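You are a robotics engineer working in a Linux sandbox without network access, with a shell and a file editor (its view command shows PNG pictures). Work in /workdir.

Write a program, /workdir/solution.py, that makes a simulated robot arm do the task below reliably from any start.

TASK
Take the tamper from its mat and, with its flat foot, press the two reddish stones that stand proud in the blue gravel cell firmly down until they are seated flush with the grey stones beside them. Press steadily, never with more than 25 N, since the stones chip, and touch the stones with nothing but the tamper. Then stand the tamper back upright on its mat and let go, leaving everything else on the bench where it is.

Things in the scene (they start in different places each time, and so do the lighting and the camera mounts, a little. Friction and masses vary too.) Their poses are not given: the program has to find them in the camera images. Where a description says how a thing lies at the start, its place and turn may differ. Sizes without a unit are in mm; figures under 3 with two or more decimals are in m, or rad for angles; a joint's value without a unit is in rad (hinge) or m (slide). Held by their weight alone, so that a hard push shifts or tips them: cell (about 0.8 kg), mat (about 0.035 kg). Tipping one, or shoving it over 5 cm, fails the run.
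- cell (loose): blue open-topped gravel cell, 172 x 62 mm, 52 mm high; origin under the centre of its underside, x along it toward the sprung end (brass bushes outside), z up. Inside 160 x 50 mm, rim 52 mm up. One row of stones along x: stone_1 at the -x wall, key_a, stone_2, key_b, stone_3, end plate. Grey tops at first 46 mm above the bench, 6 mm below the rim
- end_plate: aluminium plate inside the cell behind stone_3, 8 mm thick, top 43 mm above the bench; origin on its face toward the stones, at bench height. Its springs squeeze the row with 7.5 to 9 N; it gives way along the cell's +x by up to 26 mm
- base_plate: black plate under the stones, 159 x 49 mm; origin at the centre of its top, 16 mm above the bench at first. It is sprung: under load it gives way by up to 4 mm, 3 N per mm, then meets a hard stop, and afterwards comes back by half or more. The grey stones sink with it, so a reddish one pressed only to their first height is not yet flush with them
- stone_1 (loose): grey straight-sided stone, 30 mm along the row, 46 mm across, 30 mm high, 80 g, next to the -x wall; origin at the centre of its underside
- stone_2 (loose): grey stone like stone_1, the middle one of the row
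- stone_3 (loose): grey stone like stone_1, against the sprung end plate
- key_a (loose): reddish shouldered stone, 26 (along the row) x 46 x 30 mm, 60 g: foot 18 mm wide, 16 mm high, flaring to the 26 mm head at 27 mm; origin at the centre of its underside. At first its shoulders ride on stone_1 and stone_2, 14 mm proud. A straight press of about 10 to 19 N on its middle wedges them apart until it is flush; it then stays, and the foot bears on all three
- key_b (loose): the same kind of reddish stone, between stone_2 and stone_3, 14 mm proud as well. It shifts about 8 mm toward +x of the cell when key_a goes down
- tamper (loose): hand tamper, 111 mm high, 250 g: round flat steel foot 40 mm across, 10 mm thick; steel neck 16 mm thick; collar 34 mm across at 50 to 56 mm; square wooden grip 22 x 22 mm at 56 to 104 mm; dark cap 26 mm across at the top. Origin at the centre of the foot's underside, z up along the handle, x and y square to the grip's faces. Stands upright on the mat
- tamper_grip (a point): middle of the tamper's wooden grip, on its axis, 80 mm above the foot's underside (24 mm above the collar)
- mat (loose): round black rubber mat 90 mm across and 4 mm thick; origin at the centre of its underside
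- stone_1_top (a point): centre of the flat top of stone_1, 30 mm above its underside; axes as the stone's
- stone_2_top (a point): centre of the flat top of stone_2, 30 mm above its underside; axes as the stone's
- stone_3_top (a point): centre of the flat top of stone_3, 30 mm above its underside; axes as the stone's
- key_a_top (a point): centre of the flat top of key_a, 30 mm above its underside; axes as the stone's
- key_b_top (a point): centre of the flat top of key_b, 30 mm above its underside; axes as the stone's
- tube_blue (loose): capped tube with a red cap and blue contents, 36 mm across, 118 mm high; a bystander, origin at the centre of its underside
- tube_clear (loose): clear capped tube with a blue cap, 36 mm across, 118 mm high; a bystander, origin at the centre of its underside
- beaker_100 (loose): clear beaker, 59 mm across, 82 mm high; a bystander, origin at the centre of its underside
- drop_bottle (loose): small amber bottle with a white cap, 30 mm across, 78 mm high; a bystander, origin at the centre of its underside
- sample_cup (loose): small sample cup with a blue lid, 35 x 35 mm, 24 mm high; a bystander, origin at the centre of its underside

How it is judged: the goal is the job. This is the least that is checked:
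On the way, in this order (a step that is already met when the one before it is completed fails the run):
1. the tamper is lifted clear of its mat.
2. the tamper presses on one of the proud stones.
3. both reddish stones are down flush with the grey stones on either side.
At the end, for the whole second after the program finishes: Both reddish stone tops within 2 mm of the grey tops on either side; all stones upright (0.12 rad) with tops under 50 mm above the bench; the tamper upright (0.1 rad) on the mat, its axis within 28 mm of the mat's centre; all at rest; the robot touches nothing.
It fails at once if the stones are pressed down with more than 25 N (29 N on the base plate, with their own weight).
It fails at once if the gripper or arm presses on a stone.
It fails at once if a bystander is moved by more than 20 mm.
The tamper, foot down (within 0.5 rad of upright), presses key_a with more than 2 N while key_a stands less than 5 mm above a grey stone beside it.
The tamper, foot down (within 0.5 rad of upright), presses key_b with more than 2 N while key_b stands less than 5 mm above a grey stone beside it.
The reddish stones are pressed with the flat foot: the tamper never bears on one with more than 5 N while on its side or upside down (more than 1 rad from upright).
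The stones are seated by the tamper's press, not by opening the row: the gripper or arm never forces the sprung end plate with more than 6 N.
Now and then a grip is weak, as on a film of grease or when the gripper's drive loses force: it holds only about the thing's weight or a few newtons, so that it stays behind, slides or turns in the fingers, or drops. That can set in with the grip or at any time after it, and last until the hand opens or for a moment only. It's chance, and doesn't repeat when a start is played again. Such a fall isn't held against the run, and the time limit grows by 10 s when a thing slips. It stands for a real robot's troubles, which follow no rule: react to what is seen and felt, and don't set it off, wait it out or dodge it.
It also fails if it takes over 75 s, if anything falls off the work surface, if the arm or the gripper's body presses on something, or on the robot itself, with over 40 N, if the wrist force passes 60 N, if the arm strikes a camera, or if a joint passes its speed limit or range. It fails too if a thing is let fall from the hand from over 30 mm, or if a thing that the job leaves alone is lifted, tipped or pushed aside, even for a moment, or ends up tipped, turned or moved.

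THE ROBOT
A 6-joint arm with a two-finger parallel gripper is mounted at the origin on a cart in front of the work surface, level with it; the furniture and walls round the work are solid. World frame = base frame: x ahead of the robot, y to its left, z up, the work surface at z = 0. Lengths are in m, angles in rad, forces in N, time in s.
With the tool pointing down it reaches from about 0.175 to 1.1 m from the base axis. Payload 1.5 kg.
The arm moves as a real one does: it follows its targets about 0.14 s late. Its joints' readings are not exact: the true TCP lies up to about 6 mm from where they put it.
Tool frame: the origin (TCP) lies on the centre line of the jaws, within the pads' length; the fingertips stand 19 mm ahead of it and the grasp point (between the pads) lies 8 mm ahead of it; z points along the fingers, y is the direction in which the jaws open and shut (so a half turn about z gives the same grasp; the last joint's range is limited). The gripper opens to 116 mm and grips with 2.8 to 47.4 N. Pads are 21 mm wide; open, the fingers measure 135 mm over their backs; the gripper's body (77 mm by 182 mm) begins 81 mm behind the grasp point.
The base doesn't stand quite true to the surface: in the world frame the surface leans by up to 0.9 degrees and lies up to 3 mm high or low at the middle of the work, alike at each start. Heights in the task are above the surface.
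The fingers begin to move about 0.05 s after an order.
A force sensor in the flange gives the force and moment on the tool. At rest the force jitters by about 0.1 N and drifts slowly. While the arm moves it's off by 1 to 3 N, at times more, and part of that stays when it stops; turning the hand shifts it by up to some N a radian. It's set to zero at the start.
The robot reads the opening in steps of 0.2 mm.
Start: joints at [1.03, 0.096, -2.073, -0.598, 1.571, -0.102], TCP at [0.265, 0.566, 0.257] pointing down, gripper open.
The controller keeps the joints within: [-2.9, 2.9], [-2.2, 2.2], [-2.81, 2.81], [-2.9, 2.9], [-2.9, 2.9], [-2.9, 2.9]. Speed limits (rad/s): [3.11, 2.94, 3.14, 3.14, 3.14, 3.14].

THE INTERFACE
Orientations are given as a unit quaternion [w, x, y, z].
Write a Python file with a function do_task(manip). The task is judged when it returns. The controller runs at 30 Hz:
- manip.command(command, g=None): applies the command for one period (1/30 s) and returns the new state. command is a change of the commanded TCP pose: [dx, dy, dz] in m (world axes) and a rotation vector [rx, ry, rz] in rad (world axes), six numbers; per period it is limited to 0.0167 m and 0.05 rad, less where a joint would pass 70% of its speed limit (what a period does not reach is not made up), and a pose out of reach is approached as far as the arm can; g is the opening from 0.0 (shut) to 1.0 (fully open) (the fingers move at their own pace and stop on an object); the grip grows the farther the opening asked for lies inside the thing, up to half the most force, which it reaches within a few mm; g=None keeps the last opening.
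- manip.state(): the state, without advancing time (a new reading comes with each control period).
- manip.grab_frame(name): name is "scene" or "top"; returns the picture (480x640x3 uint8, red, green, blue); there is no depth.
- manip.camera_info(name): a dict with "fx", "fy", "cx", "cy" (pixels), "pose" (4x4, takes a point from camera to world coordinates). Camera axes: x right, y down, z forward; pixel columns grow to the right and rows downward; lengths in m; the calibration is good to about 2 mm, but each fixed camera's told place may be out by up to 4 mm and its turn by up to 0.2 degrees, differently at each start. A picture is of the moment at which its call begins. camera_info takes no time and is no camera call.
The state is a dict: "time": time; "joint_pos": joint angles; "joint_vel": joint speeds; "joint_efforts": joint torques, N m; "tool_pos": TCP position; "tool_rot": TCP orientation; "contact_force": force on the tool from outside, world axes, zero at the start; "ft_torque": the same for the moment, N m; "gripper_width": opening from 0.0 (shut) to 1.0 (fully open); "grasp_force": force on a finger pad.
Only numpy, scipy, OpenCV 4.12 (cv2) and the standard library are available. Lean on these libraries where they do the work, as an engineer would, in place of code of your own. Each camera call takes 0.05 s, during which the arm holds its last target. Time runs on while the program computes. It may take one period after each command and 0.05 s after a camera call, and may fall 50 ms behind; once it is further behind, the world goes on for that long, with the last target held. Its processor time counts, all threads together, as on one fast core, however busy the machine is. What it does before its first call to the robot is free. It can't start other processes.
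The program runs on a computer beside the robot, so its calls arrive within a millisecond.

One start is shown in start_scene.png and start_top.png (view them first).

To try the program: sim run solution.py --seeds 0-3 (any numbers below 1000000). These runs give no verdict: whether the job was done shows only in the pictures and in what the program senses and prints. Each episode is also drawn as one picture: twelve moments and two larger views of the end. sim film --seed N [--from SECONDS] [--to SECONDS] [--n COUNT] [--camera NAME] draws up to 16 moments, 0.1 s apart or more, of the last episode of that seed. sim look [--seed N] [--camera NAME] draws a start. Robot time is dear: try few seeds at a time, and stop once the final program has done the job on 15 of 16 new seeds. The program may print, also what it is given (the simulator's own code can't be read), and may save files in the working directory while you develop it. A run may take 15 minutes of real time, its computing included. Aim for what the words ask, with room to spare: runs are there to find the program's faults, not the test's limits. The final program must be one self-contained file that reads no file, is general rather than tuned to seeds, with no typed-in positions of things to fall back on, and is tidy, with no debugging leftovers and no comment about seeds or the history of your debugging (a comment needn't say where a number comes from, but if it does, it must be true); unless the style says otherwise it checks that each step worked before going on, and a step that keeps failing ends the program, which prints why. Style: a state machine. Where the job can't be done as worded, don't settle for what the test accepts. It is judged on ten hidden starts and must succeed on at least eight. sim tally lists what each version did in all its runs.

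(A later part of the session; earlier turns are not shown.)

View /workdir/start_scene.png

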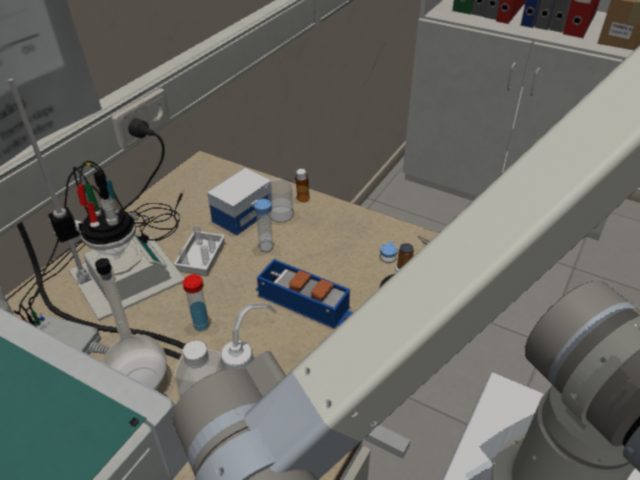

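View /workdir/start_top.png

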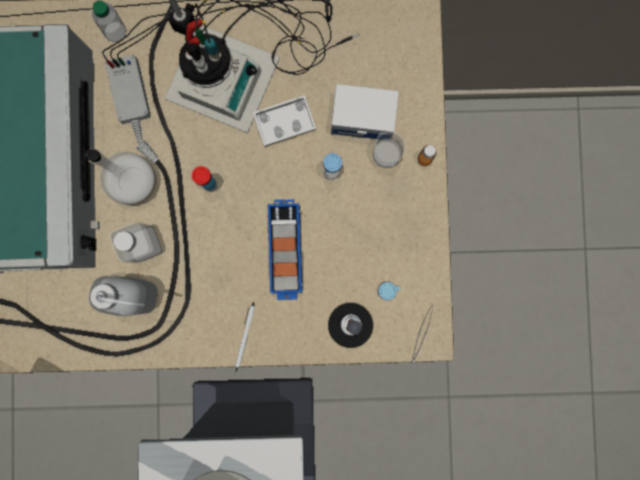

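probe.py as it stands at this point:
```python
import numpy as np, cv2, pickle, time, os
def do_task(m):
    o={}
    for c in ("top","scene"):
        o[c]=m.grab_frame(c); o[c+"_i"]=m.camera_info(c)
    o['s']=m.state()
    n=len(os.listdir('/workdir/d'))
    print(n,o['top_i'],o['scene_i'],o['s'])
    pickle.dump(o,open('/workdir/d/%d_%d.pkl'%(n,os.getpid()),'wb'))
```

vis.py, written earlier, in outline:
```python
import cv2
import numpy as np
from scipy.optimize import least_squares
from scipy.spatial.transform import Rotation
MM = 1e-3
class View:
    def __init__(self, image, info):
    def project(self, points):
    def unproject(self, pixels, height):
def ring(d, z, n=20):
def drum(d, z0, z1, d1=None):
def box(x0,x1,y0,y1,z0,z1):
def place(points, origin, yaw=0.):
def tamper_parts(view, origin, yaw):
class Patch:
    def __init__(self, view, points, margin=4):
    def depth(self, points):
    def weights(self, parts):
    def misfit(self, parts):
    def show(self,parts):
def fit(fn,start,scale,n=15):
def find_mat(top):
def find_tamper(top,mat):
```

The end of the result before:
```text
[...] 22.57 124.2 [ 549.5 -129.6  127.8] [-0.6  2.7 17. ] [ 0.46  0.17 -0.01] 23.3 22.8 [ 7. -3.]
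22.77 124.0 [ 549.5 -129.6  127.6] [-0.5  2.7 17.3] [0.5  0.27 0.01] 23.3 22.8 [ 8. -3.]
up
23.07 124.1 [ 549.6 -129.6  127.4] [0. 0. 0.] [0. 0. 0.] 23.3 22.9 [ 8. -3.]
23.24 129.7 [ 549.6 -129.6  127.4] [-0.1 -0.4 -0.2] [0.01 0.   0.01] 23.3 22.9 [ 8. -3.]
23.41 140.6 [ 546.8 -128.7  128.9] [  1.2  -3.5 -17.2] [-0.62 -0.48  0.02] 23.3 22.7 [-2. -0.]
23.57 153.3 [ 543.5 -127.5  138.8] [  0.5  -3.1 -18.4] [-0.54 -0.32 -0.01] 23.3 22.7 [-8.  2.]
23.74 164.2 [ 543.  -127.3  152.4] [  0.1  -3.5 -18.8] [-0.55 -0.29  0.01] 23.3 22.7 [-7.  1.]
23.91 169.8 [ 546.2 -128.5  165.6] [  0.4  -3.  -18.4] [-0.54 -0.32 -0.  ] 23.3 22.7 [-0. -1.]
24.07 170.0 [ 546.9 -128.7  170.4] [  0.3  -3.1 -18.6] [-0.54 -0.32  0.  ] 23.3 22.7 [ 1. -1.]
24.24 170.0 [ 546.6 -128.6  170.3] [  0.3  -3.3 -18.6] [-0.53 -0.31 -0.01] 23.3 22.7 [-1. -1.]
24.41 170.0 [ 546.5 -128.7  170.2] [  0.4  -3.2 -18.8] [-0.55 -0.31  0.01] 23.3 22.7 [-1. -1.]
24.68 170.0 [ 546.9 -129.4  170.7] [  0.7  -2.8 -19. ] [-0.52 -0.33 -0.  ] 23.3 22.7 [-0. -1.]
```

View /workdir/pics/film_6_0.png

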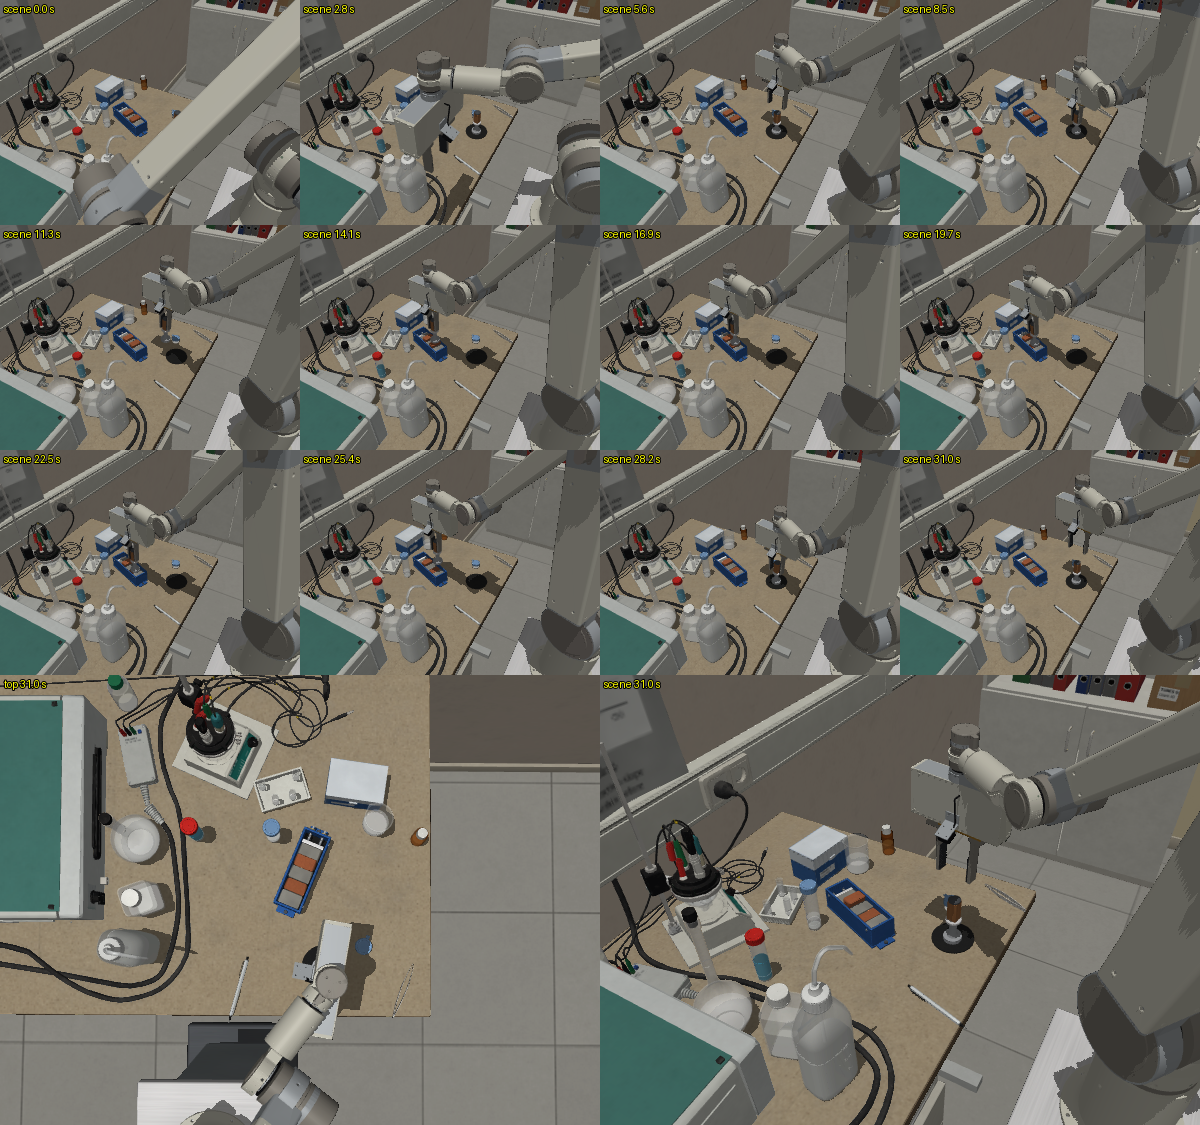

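```bash
cd /workdir; sim run probe.py --seeds 4-15 >/dev/null; cat > t4.py <<'E'
from vis import *
import vis,pickle,glob,time
rows=[]
for f in sorted(glob.glob('d/*.pkl')):
    o=pickle.load(open(f,'rb')); top=View(o['top'],o['top_i'])
    e,mat=find_mat(top); res,patch,model=find_tamper(top,mat)
    p=res[0][0].copy()
    org=np.r_[p[:2],.004]
    ins=patch.depth(ring(80,4)+[*mat,0])>0
    px=patch.pixels.reshape(-1,3); 
    ins&=patch.depth(drum(36,56,104)+org)>-1
    sc=[]
    ys=np.radians(np.arange(0,90,3))
    for y in ys:
        w=patch.weights([place(box(-11,11,-11,11,56,104),org,y),drum(26,104,109)+org])[:,1]
        sc.append(np.corrcoef(w[ins],(px[:,0]-px[:,1])[ins])[0,1])
    y=ys[np.argmax(sc)]
    k=find_keys(top)
    print(round(e,2),(mat*1e3).round(),[(round(np.degrees(r[0][2])%90),round(r[1],1)) for r in res],np.degrees(y).round(),round(max(sc),2),round(min(sc),2),(np.array(k)[:,:2]*1e3).round().tolist())
    p[2]=y
    rows.append(cv2.resize(patch.show(model(p)),(440,220),interpolation=cv2.INTER_AREA))
cv2.imwrite('m.png',np.vstack([np.hstack(rows[i:i+4]) for i in range(0,16,4)])[...,::-1])
T=[pickle.load(open(f,'rb'))['top'][60:380,140:490] for f in sorted(glob.glob('d/*.pkl'))]
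cv2.imwrite('m2.png',np.vstack([np.hstack(T[i:i+4]) for i in range(0,16,4)])[...,::-1])
E
python3 t4.py | sed 's/np.float64//g'
```

View /workdir/m.png

View /workdir/m2.png

```text
0.08 [ 438. -260.] [(1, (9.7)), (26, (9.8)), (61, (10.7))] 15.0 0.45 -0.07 [[591.0, -113.0], [547.0, -130.0]]
0.09 [ 402. -322.] [(32, (8.8)), (38, (8.9)), (1, (10.9))] 27.0 0.36 0.1 [[625.0, -7.0], [577.0, -8.0]]
0.08 [ 434. -273.] [(14, (10.4)), (14, (10.4)), (57, (11.1))] 12.0 0.76 0.14 [[609.0, -155.0], [561.0, -157.0]]
0.08 [ 553. -317.] [(5, (10.3)), (23, (11.6)), (61, (12.9))] 84.0 0.61 0.39 [[617.0, -51.0], [571.0, -40.0]]
0.11 [ 527. -266.] [(10, (9.1)), (67, (9.2)), (17, (9.4))] 12.0 0.12 -0.24 [[548.0, -56.0], [501.0, -47.0]]
0.08 [ 454. -339.] [(59, (15.4)), (40, (15.5)), (86, (17.0))] 18.0 0.36 0.12 [[555.0, -162.0], [509.0, -176.0]]
0.33 [901.  21.] [(47, (20.7)), (26, (20.8)), (30, (20.9))] 81.0 -0.1 -0.21 [[622.0, -45.0], [576.0, -28.0]]
0.08 [ 596. -376.] [(11, (8.3)), (11, (8.3)), (22, (9.0))] 12.0 0.79 0.57 [[591.0, -180.0], [543.0, -184.0]]
0.08 [ 397. -230.] [(80, (9.4)), (80, (9.4)), (35, (11.2))] 78.0 0.75 0.34 [[606.0, -187.0], [561.0, -169.0]]
0.08 [ 536. -251.] [(5, (13.4)), (5, (13.4)), (66, (13.9))] 12.0 0.48 -0.04 [[515.0, -118.0], [470.0, -103.0]]
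0.1 [ 421. -259.] [(80, (10.8)), (65, (11.0)), (27, (11.2))] 0.0 0.22 -0.34 [[585.0, -72.0], [537.0, -64.0]]
0.35 [901.  17.] [(17, (21.8)), (29, (21.9)), (73, (21.9))] 27.0 -0.13 -0.19 [[573.0, -43.0], [525.0, -38.0]]
0.09 [ 591. -371.] [(32, (10.5)), (31, (10.5)), (34, (10.6))] 33.0 0.76 0.6 [[613.0, -67.0], [568.0, -51.0]]
0.08 [ 510. -258.] [(88, (8.2)), (75, (8.3)), (37, (8.6))] 39.0 0.4 -0.02 [[557.0, -158.0], [510.0, -148.0]]
0.11 [ 553. -241.] [(30, (11.4)), (2, (12.1)), (63, (13.0))] 24.0 0.32 0.07 [[607.0, -109.0], [561.0, -96.0]]
0.09 [ 570. -384.] [(40, (11.8)), (40, (11.8)), (28, (12.3))] 36.0 0.87 0.76 [[614.0, -74.0], [567.0, -85.0]]
```

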